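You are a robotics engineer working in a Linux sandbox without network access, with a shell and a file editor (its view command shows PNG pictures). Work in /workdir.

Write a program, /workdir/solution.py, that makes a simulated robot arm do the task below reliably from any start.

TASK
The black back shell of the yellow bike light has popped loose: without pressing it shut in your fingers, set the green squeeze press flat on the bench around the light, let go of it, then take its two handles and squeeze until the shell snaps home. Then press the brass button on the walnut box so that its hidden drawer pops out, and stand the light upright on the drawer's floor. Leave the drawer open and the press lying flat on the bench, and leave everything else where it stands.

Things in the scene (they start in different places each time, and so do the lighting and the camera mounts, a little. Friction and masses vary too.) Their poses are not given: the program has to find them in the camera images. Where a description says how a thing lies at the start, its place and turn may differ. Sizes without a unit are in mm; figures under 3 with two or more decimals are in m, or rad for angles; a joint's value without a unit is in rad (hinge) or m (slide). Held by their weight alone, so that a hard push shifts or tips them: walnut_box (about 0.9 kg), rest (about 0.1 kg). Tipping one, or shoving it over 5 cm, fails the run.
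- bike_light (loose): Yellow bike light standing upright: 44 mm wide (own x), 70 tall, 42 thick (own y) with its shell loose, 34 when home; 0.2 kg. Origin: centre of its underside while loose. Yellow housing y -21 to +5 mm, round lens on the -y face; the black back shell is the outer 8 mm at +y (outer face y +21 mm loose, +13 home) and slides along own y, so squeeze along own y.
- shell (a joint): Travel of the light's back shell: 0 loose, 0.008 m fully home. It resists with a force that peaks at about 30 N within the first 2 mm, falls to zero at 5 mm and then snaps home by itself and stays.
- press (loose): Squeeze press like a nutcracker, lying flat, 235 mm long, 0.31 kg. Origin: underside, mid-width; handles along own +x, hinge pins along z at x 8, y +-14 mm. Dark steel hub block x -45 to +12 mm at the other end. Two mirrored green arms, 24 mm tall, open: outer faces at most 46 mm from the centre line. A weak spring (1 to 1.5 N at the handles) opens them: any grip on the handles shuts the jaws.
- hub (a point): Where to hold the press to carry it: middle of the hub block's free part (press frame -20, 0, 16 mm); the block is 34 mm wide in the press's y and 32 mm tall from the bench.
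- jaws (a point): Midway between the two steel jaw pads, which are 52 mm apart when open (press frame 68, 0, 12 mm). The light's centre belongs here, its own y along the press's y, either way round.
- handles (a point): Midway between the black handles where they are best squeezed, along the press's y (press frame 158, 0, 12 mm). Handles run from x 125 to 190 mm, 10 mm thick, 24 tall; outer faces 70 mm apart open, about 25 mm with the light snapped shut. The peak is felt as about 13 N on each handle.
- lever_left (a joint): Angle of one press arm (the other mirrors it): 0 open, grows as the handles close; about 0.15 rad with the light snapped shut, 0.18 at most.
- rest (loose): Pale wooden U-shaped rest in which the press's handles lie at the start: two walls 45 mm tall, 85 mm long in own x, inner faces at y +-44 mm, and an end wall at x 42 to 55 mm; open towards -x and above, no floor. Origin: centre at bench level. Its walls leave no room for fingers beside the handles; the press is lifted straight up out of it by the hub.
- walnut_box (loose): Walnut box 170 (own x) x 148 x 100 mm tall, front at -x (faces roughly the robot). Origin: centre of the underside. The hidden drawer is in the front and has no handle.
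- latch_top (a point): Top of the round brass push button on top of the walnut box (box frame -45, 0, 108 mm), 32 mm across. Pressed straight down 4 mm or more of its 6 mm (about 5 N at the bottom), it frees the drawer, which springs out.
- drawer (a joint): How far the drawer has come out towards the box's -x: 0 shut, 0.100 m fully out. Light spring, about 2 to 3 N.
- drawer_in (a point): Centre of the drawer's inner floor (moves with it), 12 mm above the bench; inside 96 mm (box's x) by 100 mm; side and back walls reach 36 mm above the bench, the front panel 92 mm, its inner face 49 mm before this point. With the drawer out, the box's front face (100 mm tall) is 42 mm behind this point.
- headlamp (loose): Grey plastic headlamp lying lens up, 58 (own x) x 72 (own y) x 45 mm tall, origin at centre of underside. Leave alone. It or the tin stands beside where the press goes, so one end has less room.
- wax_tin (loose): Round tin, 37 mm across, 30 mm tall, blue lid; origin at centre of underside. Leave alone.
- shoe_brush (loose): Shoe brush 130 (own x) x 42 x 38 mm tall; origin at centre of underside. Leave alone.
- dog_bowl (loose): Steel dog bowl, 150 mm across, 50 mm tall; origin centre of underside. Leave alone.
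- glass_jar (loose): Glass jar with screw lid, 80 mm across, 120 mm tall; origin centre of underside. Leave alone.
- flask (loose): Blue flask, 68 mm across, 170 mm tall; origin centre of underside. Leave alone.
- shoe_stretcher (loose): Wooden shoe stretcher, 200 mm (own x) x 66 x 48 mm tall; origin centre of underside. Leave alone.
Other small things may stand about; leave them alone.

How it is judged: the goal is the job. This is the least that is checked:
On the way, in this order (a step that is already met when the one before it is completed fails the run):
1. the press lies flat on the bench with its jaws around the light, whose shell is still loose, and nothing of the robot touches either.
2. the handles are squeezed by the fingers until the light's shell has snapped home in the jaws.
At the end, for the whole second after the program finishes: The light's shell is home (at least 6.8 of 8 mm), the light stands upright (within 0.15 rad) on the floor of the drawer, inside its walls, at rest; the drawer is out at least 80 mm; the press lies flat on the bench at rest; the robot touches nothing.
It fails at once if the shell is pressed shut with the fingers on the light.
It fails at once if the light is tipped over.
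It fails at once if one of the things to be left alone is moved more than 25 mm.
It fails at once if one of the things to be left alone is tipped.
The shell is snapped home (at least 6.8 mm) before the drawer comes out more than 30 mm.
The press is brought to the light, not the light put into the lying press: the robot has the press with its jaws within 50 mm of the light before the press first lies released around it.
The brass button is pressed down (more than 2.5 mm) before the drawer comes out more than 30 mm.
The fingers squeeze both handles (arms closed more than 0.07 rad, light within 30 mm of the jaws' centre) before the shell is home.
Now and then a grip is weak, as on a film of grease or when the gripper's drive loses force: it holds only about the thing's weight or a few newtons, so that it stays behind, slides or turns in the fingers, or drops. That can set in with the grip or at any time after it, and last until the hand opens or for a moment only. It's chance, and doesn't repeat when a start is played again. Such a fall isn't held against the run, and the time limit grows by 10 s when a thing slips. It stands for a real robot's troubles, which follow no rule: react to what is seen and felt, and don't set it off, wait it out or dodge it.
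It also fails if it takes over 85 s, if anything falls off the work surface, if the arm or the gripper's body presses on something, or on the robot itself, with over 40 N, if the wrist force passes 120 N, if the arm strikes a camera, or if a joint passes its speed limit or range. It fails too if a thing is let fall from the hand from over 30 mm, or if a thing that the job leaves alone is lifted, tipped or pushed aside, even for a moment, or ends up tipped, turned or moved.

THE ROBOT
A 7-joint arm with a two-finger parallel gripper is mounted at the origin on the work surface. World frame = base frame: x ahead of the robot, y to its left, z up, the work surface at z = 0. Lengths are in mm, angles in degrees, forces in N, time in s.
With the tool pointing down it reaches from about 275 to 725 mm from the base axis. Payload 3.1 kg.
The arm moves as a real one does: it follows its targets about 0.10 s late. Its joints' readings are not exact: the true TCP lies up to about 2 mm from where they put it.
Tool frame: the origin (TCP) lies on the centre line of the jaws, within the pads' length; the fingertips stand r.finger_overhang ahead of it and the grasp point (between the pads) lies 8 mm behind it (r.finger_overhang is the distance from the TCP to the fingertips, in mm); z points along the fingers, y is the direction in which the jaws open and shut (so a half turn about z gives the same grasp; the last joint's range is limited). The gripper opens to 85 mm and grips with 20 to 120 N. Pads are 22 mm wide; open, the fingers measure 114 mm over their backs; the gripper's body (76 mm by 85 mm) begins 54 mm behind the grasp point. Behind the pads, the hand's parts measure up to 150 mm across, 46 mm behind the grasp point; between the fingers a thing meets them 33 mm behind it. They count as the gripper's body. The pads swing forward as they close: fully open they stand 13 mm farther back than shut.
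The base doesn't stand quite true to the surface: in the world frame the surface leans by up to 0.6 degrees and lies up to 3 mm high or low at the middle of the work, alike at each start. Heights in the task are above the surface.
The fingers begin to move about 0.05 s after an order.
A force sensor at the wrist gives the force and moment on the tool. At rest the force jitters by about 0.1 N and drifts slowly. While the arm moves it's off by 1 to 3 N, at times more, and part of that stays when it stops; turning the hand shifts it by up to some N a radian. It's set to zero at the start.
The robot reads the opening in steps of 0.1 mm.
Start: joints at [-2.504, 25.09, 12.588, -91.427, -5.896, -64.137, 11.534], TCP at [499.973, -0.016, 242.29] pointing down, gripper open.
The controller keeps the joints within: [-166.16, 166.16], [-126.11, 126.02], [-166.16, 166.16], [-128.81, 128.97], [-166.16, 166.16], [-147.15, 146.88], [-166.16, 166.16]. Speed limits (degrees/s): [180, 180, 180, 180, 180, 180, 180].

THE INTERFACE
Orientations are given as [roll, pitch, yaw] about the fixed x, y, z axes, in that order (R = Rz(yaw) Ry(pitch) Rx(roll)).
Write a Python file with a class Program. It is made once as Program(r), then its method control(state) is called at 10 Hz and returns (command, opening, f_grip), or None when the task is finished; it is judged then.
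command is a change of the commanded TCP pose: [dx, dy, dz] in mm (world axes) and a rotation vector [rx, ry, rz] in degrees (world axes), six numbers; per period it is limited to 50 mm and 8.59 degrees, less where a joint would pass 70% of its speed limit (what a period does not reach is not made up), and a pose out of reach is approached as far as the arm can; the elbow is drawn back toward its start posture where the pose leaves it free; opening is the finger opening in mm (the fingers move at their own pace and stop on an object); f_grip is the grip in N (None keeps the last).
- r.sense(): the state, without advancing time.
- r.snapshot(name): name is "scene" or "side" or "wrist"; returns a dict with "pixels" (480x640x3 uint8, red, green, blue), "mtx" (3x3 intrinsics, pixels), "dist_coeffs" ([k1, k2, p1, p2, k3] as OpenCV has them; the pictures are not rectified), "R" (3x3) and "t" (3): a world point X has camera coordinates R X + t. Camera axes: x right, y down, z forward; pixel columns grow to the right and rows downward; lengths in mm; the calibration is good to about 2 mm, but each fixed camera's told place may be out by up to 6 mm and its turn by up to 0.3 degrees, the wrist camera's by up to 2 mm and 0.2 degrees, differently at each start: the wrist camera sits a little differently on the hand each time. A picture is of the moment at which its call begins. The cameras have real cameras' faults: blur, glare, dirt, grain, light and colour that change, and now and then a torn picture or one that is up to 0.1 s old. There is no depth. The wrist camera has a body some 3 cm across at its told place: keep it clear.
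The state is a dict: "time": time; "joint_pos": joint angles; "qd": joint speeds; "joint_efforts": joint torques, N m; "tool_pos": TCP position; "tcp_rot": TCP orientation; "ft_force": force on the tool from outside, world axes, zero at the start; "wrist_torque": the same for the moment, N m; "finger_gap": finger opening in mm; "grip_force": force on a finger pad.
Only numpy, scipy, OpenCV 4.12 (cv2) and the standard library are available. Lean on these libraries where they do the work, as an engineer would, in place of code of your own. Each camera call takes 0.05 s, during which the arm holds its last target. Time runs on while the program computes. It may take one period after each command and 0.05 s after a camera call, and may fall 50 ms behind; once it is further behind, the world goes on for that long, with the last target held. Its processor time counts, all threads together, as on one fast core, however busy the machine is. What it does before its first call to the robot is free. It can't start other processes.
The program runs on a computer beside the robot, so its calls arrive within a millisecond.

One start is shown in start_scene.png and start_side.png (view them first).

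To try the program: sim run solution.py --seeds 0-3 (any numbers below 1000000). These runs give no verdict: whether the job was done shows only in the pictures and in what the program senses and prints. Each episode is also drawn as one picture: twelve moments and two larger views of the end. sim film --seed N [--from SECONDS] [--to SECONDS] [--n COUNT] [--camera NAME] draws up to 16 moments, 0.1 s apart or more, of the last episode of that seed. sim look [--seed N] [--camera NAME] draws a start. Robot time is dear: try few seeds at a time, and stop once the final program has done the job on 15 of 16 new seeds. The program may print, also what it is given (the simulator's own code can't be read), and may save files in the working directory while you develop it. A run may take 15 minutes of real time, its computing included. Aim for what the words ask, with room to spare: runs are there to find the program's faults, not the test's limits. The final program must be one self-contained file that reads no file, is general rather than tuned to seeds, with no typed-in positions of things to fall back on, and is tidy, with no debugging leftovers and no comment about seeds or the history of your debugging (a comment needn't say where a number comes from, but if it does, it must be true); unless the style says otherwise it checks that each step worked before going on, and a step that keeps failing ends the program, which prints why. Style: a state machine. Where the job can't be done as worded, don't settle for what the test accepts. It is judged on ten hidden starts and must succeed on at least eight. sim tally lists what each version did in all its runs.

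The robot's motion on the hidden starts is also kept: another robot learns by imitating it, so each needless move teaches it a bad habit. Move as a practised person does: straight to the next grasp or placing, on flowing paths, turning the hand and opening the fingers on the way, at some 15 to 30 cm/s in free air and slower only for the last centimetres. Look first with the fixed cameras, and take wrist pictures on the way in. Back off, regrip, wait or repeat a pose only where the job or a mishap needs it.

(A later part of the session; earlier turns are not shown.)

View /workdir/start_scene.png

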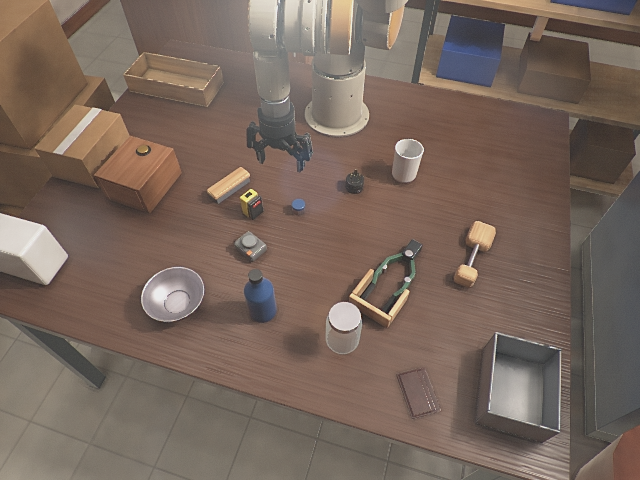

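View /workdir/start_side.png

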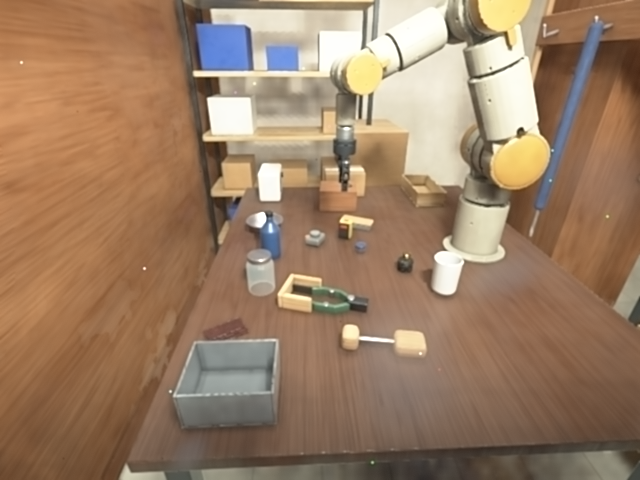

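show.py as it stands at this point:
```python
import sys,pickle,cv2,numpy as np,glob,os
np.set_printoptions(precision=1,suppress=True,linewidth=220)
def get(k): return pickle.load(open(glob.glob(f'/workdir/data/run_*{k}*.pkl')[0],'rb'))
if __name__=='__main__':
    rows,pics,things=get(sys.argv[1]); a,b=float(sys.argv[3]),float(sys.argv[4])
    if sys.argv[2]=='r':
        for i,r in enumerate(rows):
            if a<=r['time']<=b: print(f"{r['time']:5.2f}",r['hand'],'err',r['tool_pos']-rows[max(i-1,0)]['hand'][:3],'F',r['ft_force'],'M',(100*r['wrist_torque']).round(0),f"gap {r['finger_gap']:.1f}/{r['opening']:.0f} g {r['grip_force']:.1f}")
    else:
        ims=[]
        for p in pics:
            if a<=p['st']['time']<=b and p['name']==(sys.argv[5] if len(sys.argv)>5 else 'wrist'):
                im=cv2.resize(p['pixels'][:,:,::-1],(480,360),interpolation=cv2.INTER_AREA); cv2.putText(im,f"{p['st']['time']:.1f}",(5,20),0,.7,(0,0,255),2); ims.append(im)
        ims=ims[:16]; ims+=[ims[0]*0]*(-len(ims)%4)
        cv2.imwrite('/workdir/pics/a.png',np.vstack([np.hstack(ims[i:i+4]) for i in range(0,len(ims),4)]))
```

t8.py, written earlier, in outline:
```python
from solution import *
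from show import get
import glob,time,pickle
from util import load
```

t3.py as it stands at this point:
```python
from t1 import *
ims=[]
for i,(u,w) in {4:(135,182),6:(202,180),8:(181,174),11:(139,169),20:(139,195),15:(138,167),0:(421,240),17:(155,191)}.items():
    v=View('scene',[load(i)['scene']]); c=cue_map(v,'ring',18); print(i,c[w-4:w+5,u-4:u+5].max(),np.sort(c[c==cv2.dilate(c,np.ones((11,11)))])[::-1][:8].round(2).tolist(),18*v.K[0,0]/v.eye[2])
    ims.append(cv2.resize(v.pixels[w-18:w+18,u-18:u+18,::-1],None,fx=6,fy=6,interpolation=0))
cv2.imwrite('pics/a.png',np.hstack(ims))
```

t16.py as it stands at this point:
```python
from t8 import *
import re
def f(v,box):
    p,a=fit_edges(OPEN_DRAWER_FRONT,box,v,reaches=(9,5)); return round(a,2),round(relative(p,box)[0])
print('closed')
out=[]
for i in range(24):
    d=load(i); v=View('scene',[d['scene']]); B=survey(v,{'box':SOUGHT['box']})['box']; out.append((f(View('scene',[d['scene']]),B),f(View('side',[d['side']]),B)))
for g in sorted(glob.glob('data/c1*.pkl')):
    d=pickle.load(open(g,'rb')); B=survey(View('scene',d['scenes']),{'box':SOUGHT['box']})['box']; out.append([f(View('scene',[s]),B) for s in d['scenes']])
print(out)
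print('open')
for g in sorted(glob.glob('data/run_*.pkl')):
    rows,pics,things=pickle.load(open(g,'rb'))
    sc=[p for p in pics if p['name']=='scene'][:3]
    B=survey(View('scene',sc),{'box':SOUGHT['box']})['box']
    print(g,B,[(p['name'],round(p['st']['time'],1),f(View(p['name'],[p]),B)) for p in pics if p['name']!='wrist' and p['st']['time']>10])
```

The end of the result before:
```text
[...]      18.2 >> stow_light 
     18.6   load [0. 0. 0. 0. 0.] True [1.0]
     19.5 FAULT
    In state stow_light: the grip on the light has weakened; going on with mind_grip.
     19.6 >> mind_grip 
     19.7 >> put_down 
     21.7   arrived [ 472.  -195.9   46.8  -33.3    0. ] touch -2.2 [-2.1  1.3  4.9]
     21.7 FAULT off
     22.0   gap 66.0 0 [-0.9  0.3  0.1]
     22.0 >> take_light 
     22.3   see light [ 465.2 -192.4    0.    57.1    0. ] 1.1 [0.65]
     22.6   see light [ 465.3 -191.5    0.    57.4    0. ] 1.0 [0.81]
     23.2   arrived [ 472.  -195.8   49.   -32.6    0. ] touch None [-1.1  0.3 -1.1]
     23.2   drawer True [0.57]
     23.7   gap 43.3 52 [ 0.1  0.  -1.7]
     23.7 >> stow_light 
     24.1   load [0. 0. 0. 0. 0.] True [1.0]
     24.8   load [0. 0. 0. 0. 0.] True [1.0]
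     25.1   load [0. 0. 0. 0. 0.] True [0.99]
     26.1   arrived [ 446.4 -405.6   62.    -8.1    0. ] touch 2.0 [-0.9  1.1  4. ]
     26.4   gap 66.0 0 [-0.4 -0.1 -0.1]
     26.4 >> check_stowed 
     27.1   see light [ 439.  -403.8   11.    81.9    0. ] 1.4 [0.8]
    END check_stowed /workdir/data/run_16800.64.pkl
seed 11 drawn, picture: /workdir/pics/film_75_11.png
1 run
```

```bash
cd /workdir && python3 show.py 16799.09 r 3.6 4.4; echo; python3 show.py 16800.64 r 3.6 4.6; python3 show.py 16800.64 r 9.8 11
```

```text
 3.62 [ 331.7 -344.7   17.9  -18.3    0. ] err [-1.2 -0.6 -0.3] F [-0.1  4.7 19.1] M [99.  6.  2.] gap 32.4/20 g 104.6
 3.72 [ 331.7 -344.7   21.9  -18.3    0. ] err [-1.2 -0.8 -0.3] F [ 1.2  0.  10.2] M [ 16. -22.   1.] gap 32.4/20 g 103.3
 3.82 [ 331.7 -344.7   33.8  -18.3    0. ] err [-1.2 -0.8 -4.4] F [ 0.6 -0.4  5.3] M [-10.  -7.   4.] gap 32.4/20 g 103.0
 3.92 [ 331.7 -344.7   33.8  -18.3    0. ] err [ -2.6   0.2 -13.7] F [-0.  -1.1 -4. ] M [-3. -6.  1.] gap 33.6/20 g 25.0
 4.02 [ 331.7 -344.7   37.9  -18.3    0. ] err [-2.4 -0.6 -2.1] F [-0.7 -0.6 -1.5] M [ 0. 14.  1.] gap 32.0/20 g 105.4
 4.17 [ 331.7 -344.7   49.7  -18.3    0. ] err [-0.8  0.2 -3.2] F [-0.4 -0.9 -3.7] M [ 2. 12.  2.] gap 32.0/20 g 105.6
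 4.27 [ 331.7 -344.7   67.4  -18.3    0. ] err [ -1.5   1.9 -11.7] F [ 0.4 -0.5 -5.1] M [5. 5. 1.] gap 32.0/20 g 105.6
 4.37 [ 332.  -342.6   79.1  -18.3    0. ] err [ -3.    2.2 -17.2] F [ 0.  -0.6 -4.1] M [-3.  5.  1.] gap 33.0/20 g 50.6

 3.62 [328.6 307.3  16.2   5.3   0. ] err [1.2 0.9 0.6] F [-2.9 -1.  16.1] M [-39.  69.   0.] gap 32.3/20 g 104.2
 3.73 [328.6 307.3  20.2   5.3   0. ] err [1.1 0.9 0.6] F [0.8 0.1 0.3] M [-4. -9.  2.] gap 32.3/20 g 101.9
 3.83 [328.6 307.3  32.    5.3   0. ] err [ 0.6  0.9 -3.4] F [ 0.7 -0.6 -2.4] M [-7. -4. -2.] gap 32.7/20 g 77.3
 3.92 [328.6 307.3  32.    5.3   0. ] err [ -1.3  -0.7 -13.5] F [-0.2  0.3 -4. ] M [11.  3.  3.] gap 33.6/20 g 24.1
 4.03 [328.6 307.3  36.    5.3   0. ] err [-0.1 -1.2 -2.3] F [ 0.1 -1.  -0.8] M [-14.  12.  -1.] gap 31.8/20 g 105.6
 4.17 [328.6 307.3  47.6   5.3   0. ] err [ 0.5  0.1 -3. ] F [ 0.1 -0.3 -3.9] M [-3. 11. -1.] gap 31.8/20 g 105.7
 4.28 [328.6 307.3  65.9   5.3   0. ] err [ -1.4  -1.5 -11.4] F [-0.1 -0.3 -5.5] M [-5. 14. -0.] gap 31.8/20 g 105.7
 4.38 [328.8 306.4  79.6   5.3   0. ] err [ -2.2  -0.  -17.4] F [ 0.5 -0.1 -4.1] M [ 3. 13.  0.] gap 31.8/20 g 105.7
 4.47 [331.1 297.4  88.9   5.7   0. ] err [ -1.5   2.3 -12.7] F [ 0.4  0.3 -1.9] M [ 0.  9. -1.] gap 31.8/20 g 105.7
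 9.82 [579.7  30.6  12.8  12.5   0. ] err [-0.8  1.3  3.5] F [ 0.4 -0.4 -1.4] M [ 0.  0. -0.] gap 78.0/8 g 0.0
 9.93 [579.7  30.6  12.8  12.5   0. ] err [-2.2  1.1 -1. ] F [-0.1 -1.2  0.2] M [-17.  -3.   1.] gap 72.3/8 g 0.3
10.03 [579.7  30.6  12.8  12.5   0. ] err [-0.6 -0.1 -0.1] F [ 0.8 -0.   4.4] M [ 0. -6. -1.] gap 58.0/8 g 2.1
10.12 [579.7  30.6  12.8  12.5   0. ] err [-0.7 -0.9 -0.1] F [-2.3  0.2 17.4] M [ 3. 68. -5.] gap 42.9/8 g 14.7
10.22 [579.7  30.6  12.8  12.5   0. ] err [ 0.  -1.6  0.2] F [-1.6  0.3 17.3] M [15. 72. -3.] gap 29.5/8 g 42.7
10.32 [579.7  30.6  12.8  12.5   0. ] err [ 0.  -1.7  0.3] F [ 0.1  3.3 18.9] M [69. 19. -4.] gap 29.2/78 g 42.5
10.43 [579.7  30.6  12.8  12.5   0. ] err [-1.1 -2.1 -0.8] F [1.4 0.3 1.7] M [  6. -20.  -0.] gap 35.1/78 g 1.1
10.53 [579.7  30.6  12.8  12.5   0. ] err [-2.3 -2.9 -1.2] F [ 0.4 -0.4 -0.4] M [-3.  3.  1.] gap 49.8/78 g 1.2
10.62 [579.7  30.6  12.8  12.5   0. ] err [-2.6 -1.9 -1.8] F [-0.4 -0.6 -1.3] M [-4. 10.  2.] gap 64.5/78 g 1.0
10.72 [579.7  30.6  16.7  12.5   0. ] err [-2.1 -1.4 -1.6] F [ 0.4 -0.4 -0.1] M [-1. -1. -1.] gap 77.3/78 g 0.0
10.82 [579.7  30.6  28.3  12.5   0. ] err [-1.7 -1.1 -4.5] F [ 0.  -0.2 -0.3] M [-1.  1.  0.] gap 78.0/78 g 0.0
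10.93 [579.7  30.6  43.8  12.5   0. ] err [ -0.5  -0.7 -11.3] F [ 0.5 -0.  -1.1] M [ 2. -4. -0.] gap 78.0/78 g 0.0
```

```bash
cd /workdir && (python3 -m pyflakes solution.py || true); awk 'length>120{print FILENAME": "FNR": "length}' solution.py; wc -l solution.py; python3 - <<'E'
import re,ast
s=open('solution.py').read(); t=ast.parse(s)
names=set()
for n in ast.walk(t):
    if isinstance(n,(ast.FunctionDef,ast.ClassDef)): names.add(n.name)
    if isinstance(n,ast.Name) and isinstance(n.ctx,ast.Store): names.add(n.id)
    if isinstance(n,ast.Attribute) and isinstance(n.ctx,ast.Store): names.add(n.attr)
    if isinstance(n,ast.alias): names.add(n.asname or n.name)
print([n for n in names if len(re.findall(r'\b'+n+r'\b',s))<2])
E
sim run solution.py --seeds 200-203
```

```text
1167 solution.py
['control']
seed 200: ran (23.42 s, 0.62 s of it while the program computed)
  peaks (forces smoothed over 0.04 s; joint_speed as a share of its limit): {'wrist_N': 20.2, 'joint_speed': 0.29}
seed 201: ran (24.64 s, 0.59 s of it while the program computed)
  peaks (forces smoothed over 0.04 s; joint_speed as a share of its limit): {'wrist_N': 24.19, 'joint_speed': 0.35}
seed 202: ran (26.07 s, 0.77 s of it while the program computed)
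  peaks (forces smoothed over 0.04 s; joint_speed as a share of its limit): {'wrist_N': 20.88, 'joint_speed': 0.33}
seed 203: ran (23.69 s, 0.74 s of it while the program computed)
  peaks (forces smoothed over 0.04 s; joint_speed as a share of its limit): {'wrist_N': 25.21, 'joint_speed': 0.27}
seed 200 drawn, picture: /workdir/pics/film_81_200.png
seed 201 drawn, picture: /workdir/pics/film_81_201.png
seed 202 drawn, picture: /workdir/pics/film_81_202.png
seed 203 drawn, picture: /workdir/pics/film_81_203.png
4 run
```

View /workdir/pics/film_81_200.png

```bash
cd /workdir && cat > ends.py <<'E'
import sys,cv2,numpy as np,glob
ims=[]
for s in sys.argv[1:]:
    f=max(glob.glob(f'pics/film_*_{s}.png'),key=lambda f:int(f.split('_')[1])); im=cv2.imread(f)
    a=im[675:].copy(); b=np.hstack([cv2.resize(im[0:225,0:300][20:170,30:230],(600,450),interpolation=cv2.INTER_CUBIC)]); c=cv2.resize(im[450:675,900:1200][20:170,30:230],(600,450),interpolation=cv2.INTER_CUBIC)
    r=np.hstack([b,c,a]); cv2.putText(r,s,(10,60),0,1.5,(0,0,255),3); ims.append(r)
cv2.imwrite('pics/a.png',cv2.resize(np.vstack(ims),None,fx=.83,fy=.83,interpolation=cv2.INTER_AREA))
E
python3 ends.py 200 201 202 203
```

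View /workdir/pics/a.png

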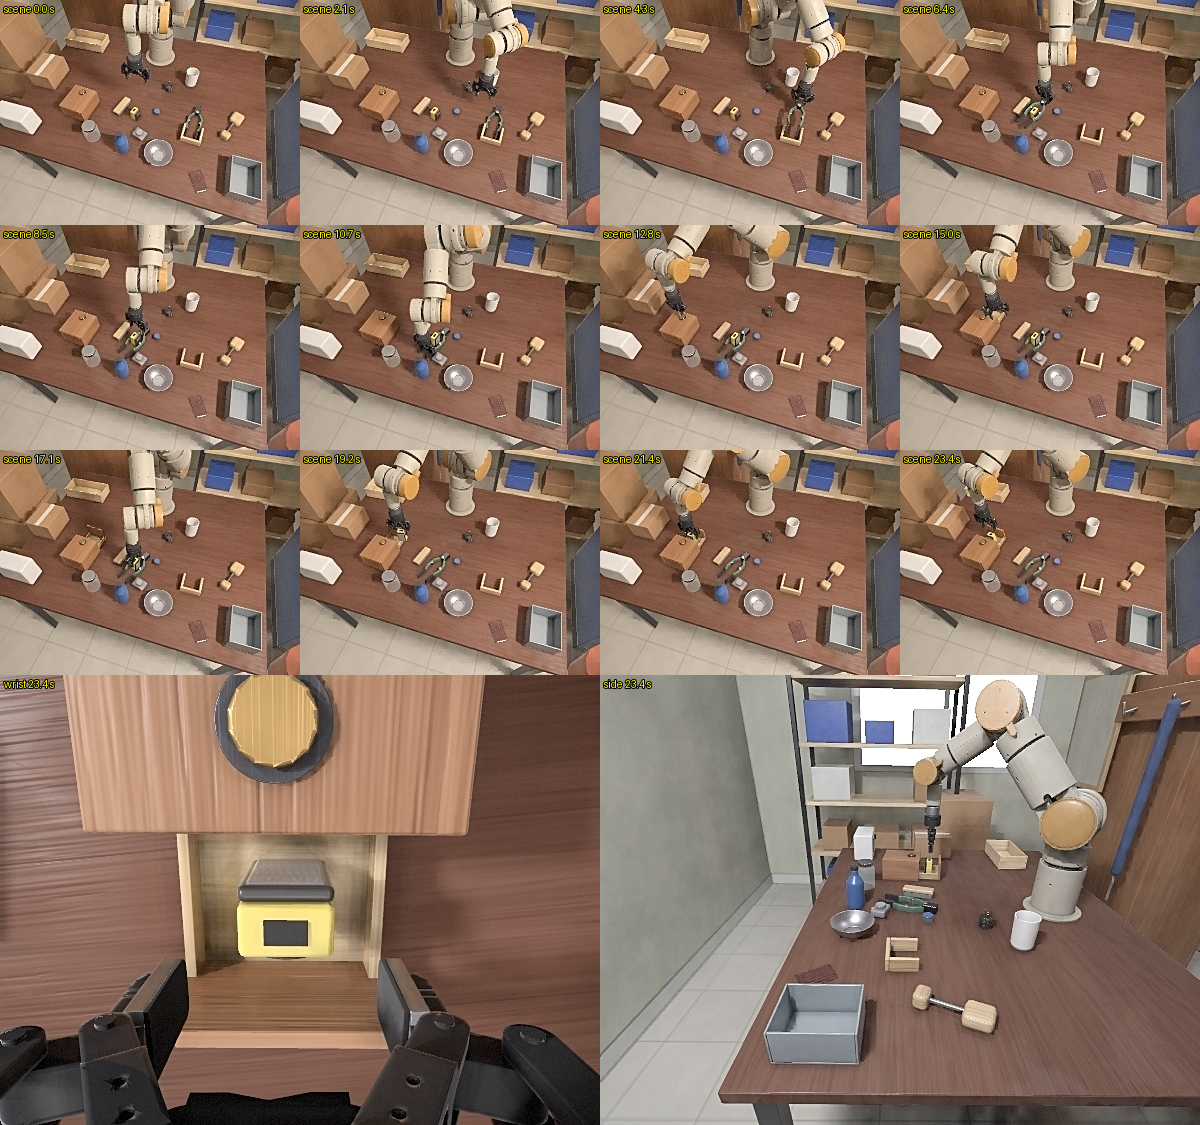

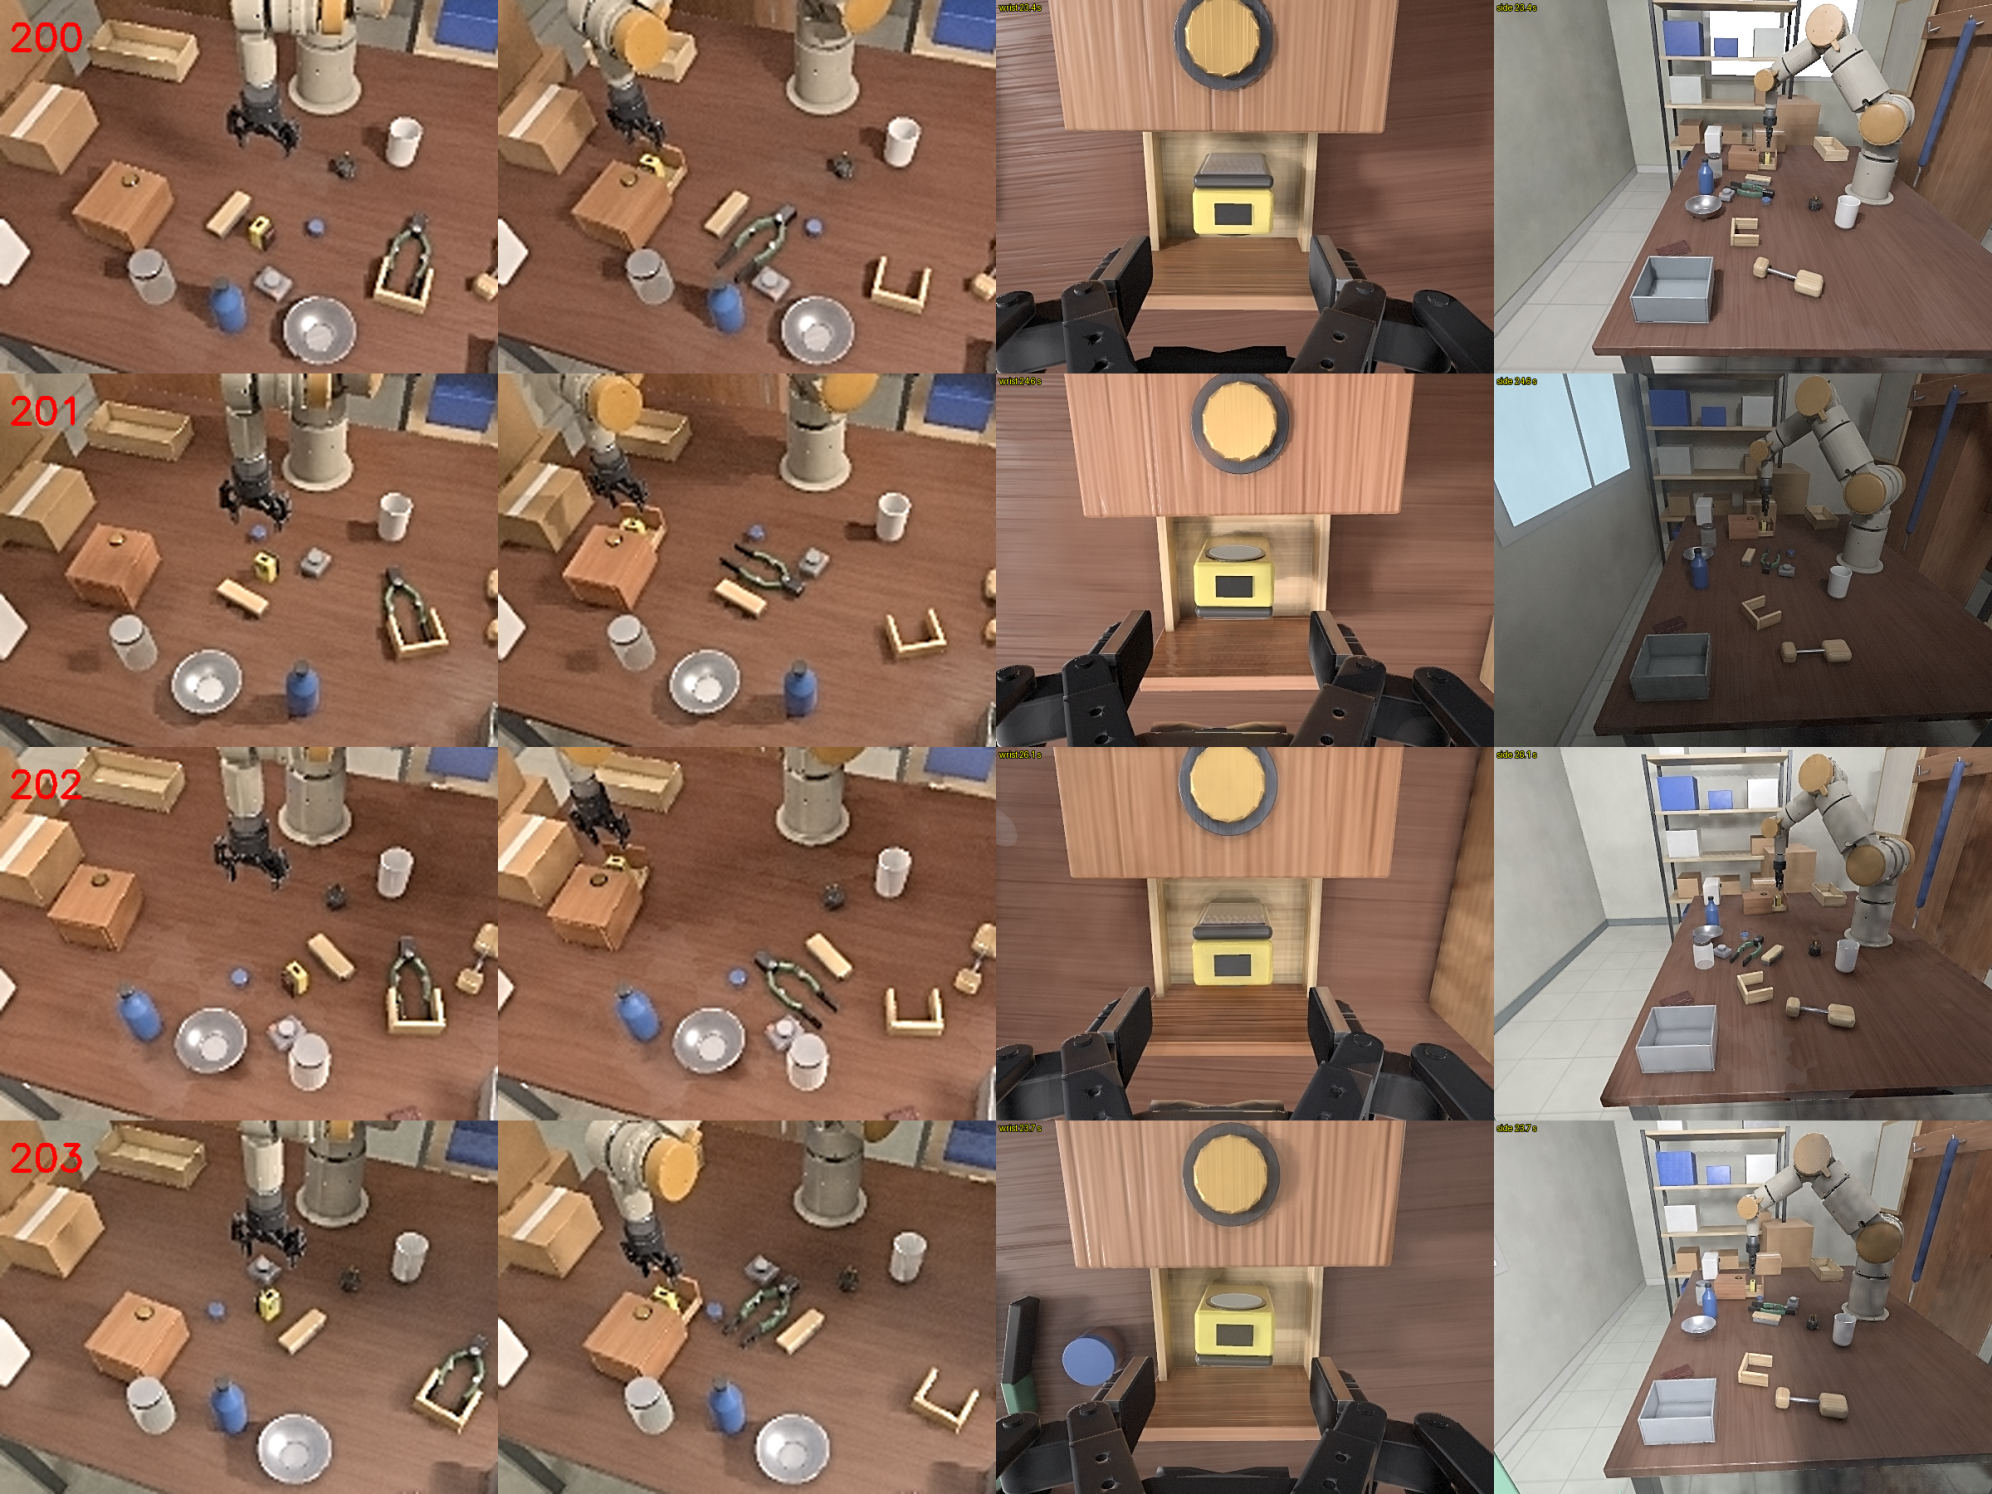

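```bash
cd /workdir && sim tally | tail -3; cat > t17.py <<'E'
from t8 import *
import re
def draw(im,model,pose,v,c):
    for part,idx,uv,_ in faces(model,pose,v): cv2.polylines(im,[((uv-(130,90))*2*16).astype(np.int32)],True,c,1,16,4)
items=[(i,[load(i)['scene']]) for i in range(24)]+[(int(re.findall(r'\d+',f)[0]),pickle.load(open(f,'rb'))['scenes']) for f in sorted(glob.glob('data/c1*.pkl'))]
ims=[]
for i,shots in items:
    v=View('scene',shots); F=survey(v,SOUGHT); F['rest']=F['press']; L=F['light']; room,turn=plan_press(L,F)
    if room>LEAST_ROOM: continue
    sh=plan_room(L,F); r2,t2=plan_press(L+sh,F); print(i,L,room,sh,r2)
    im=cv2.resize(View('scene',shots).pixels[90:350,130:460,::-1],None,fx=2,fy=2,interpolation=cv2.INTER_CUBIC)
    draw(im,PRESS,press_around(L+sh,t2),v,(0,255,0)); draw(im,PRESS,press_around(L,turn),v,(0,0,255)); cv2.putText(im,str(i),(5,25),0,.9,(0,0,255),2); ims.append(im)
ims+=[ims[0]*0]*(-len(ims)%3)
cv2.imwrite('pics/a.png',np.vstack([np.hstack(ims[i:i+3]) for i in range(0,len(ims),3)]))
E
python3 t17.py
```

View /workdir/pics/a.png

```text
version 20, fa.py: 1 runs, on seeds 5; peak wrist force 29 N, highest fall 44 mm, largest shift of a thing to be left alone 9 mm
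version 21, fd.py: 1 runs, on seeds 11; peak wrist force 21 N, highest fall 0 mm, largest shift of a thing to be left alone 0 mm
version 22, solution.py as it stands: 4 runs, on seeds 200-203; peak wrist force 25 N, highest fall 1 mm, largest shift of a thing to be left alone 2 mm
12 [688.  -16.7   0.   10.4   0. ] -23.456146605420134 [-45. -15.   0.   0.   0.] 15.428771167061939
14 [ 660.5  -16.3    0.  -179.5    0. ] -29.097778386947184 [-45.  15.   0.   0.   0.] 16.029212303323632
107 [ 661.2 -121.4    0.    71.2    0. ] -19.05684686708446 [-45.    0.    0.  -81.6   0. ] 10.617927884953659
120 [688.4 128.2   0.  165.1   0. ] -22.669641168135453 [-75.   15.    0.   25.5   0. ] 9.455248462981935
123 [640.4   6.9   0.   14.4   0. ] -43.72963539959261 [-60. -15.   0.   0.   0.] 9.979508014168466
135 [684.9 -39.8   0.   40.8   0. ] -46.980992348002 [-240.   30.    0.    0.    0.] 9.17659686957191
```

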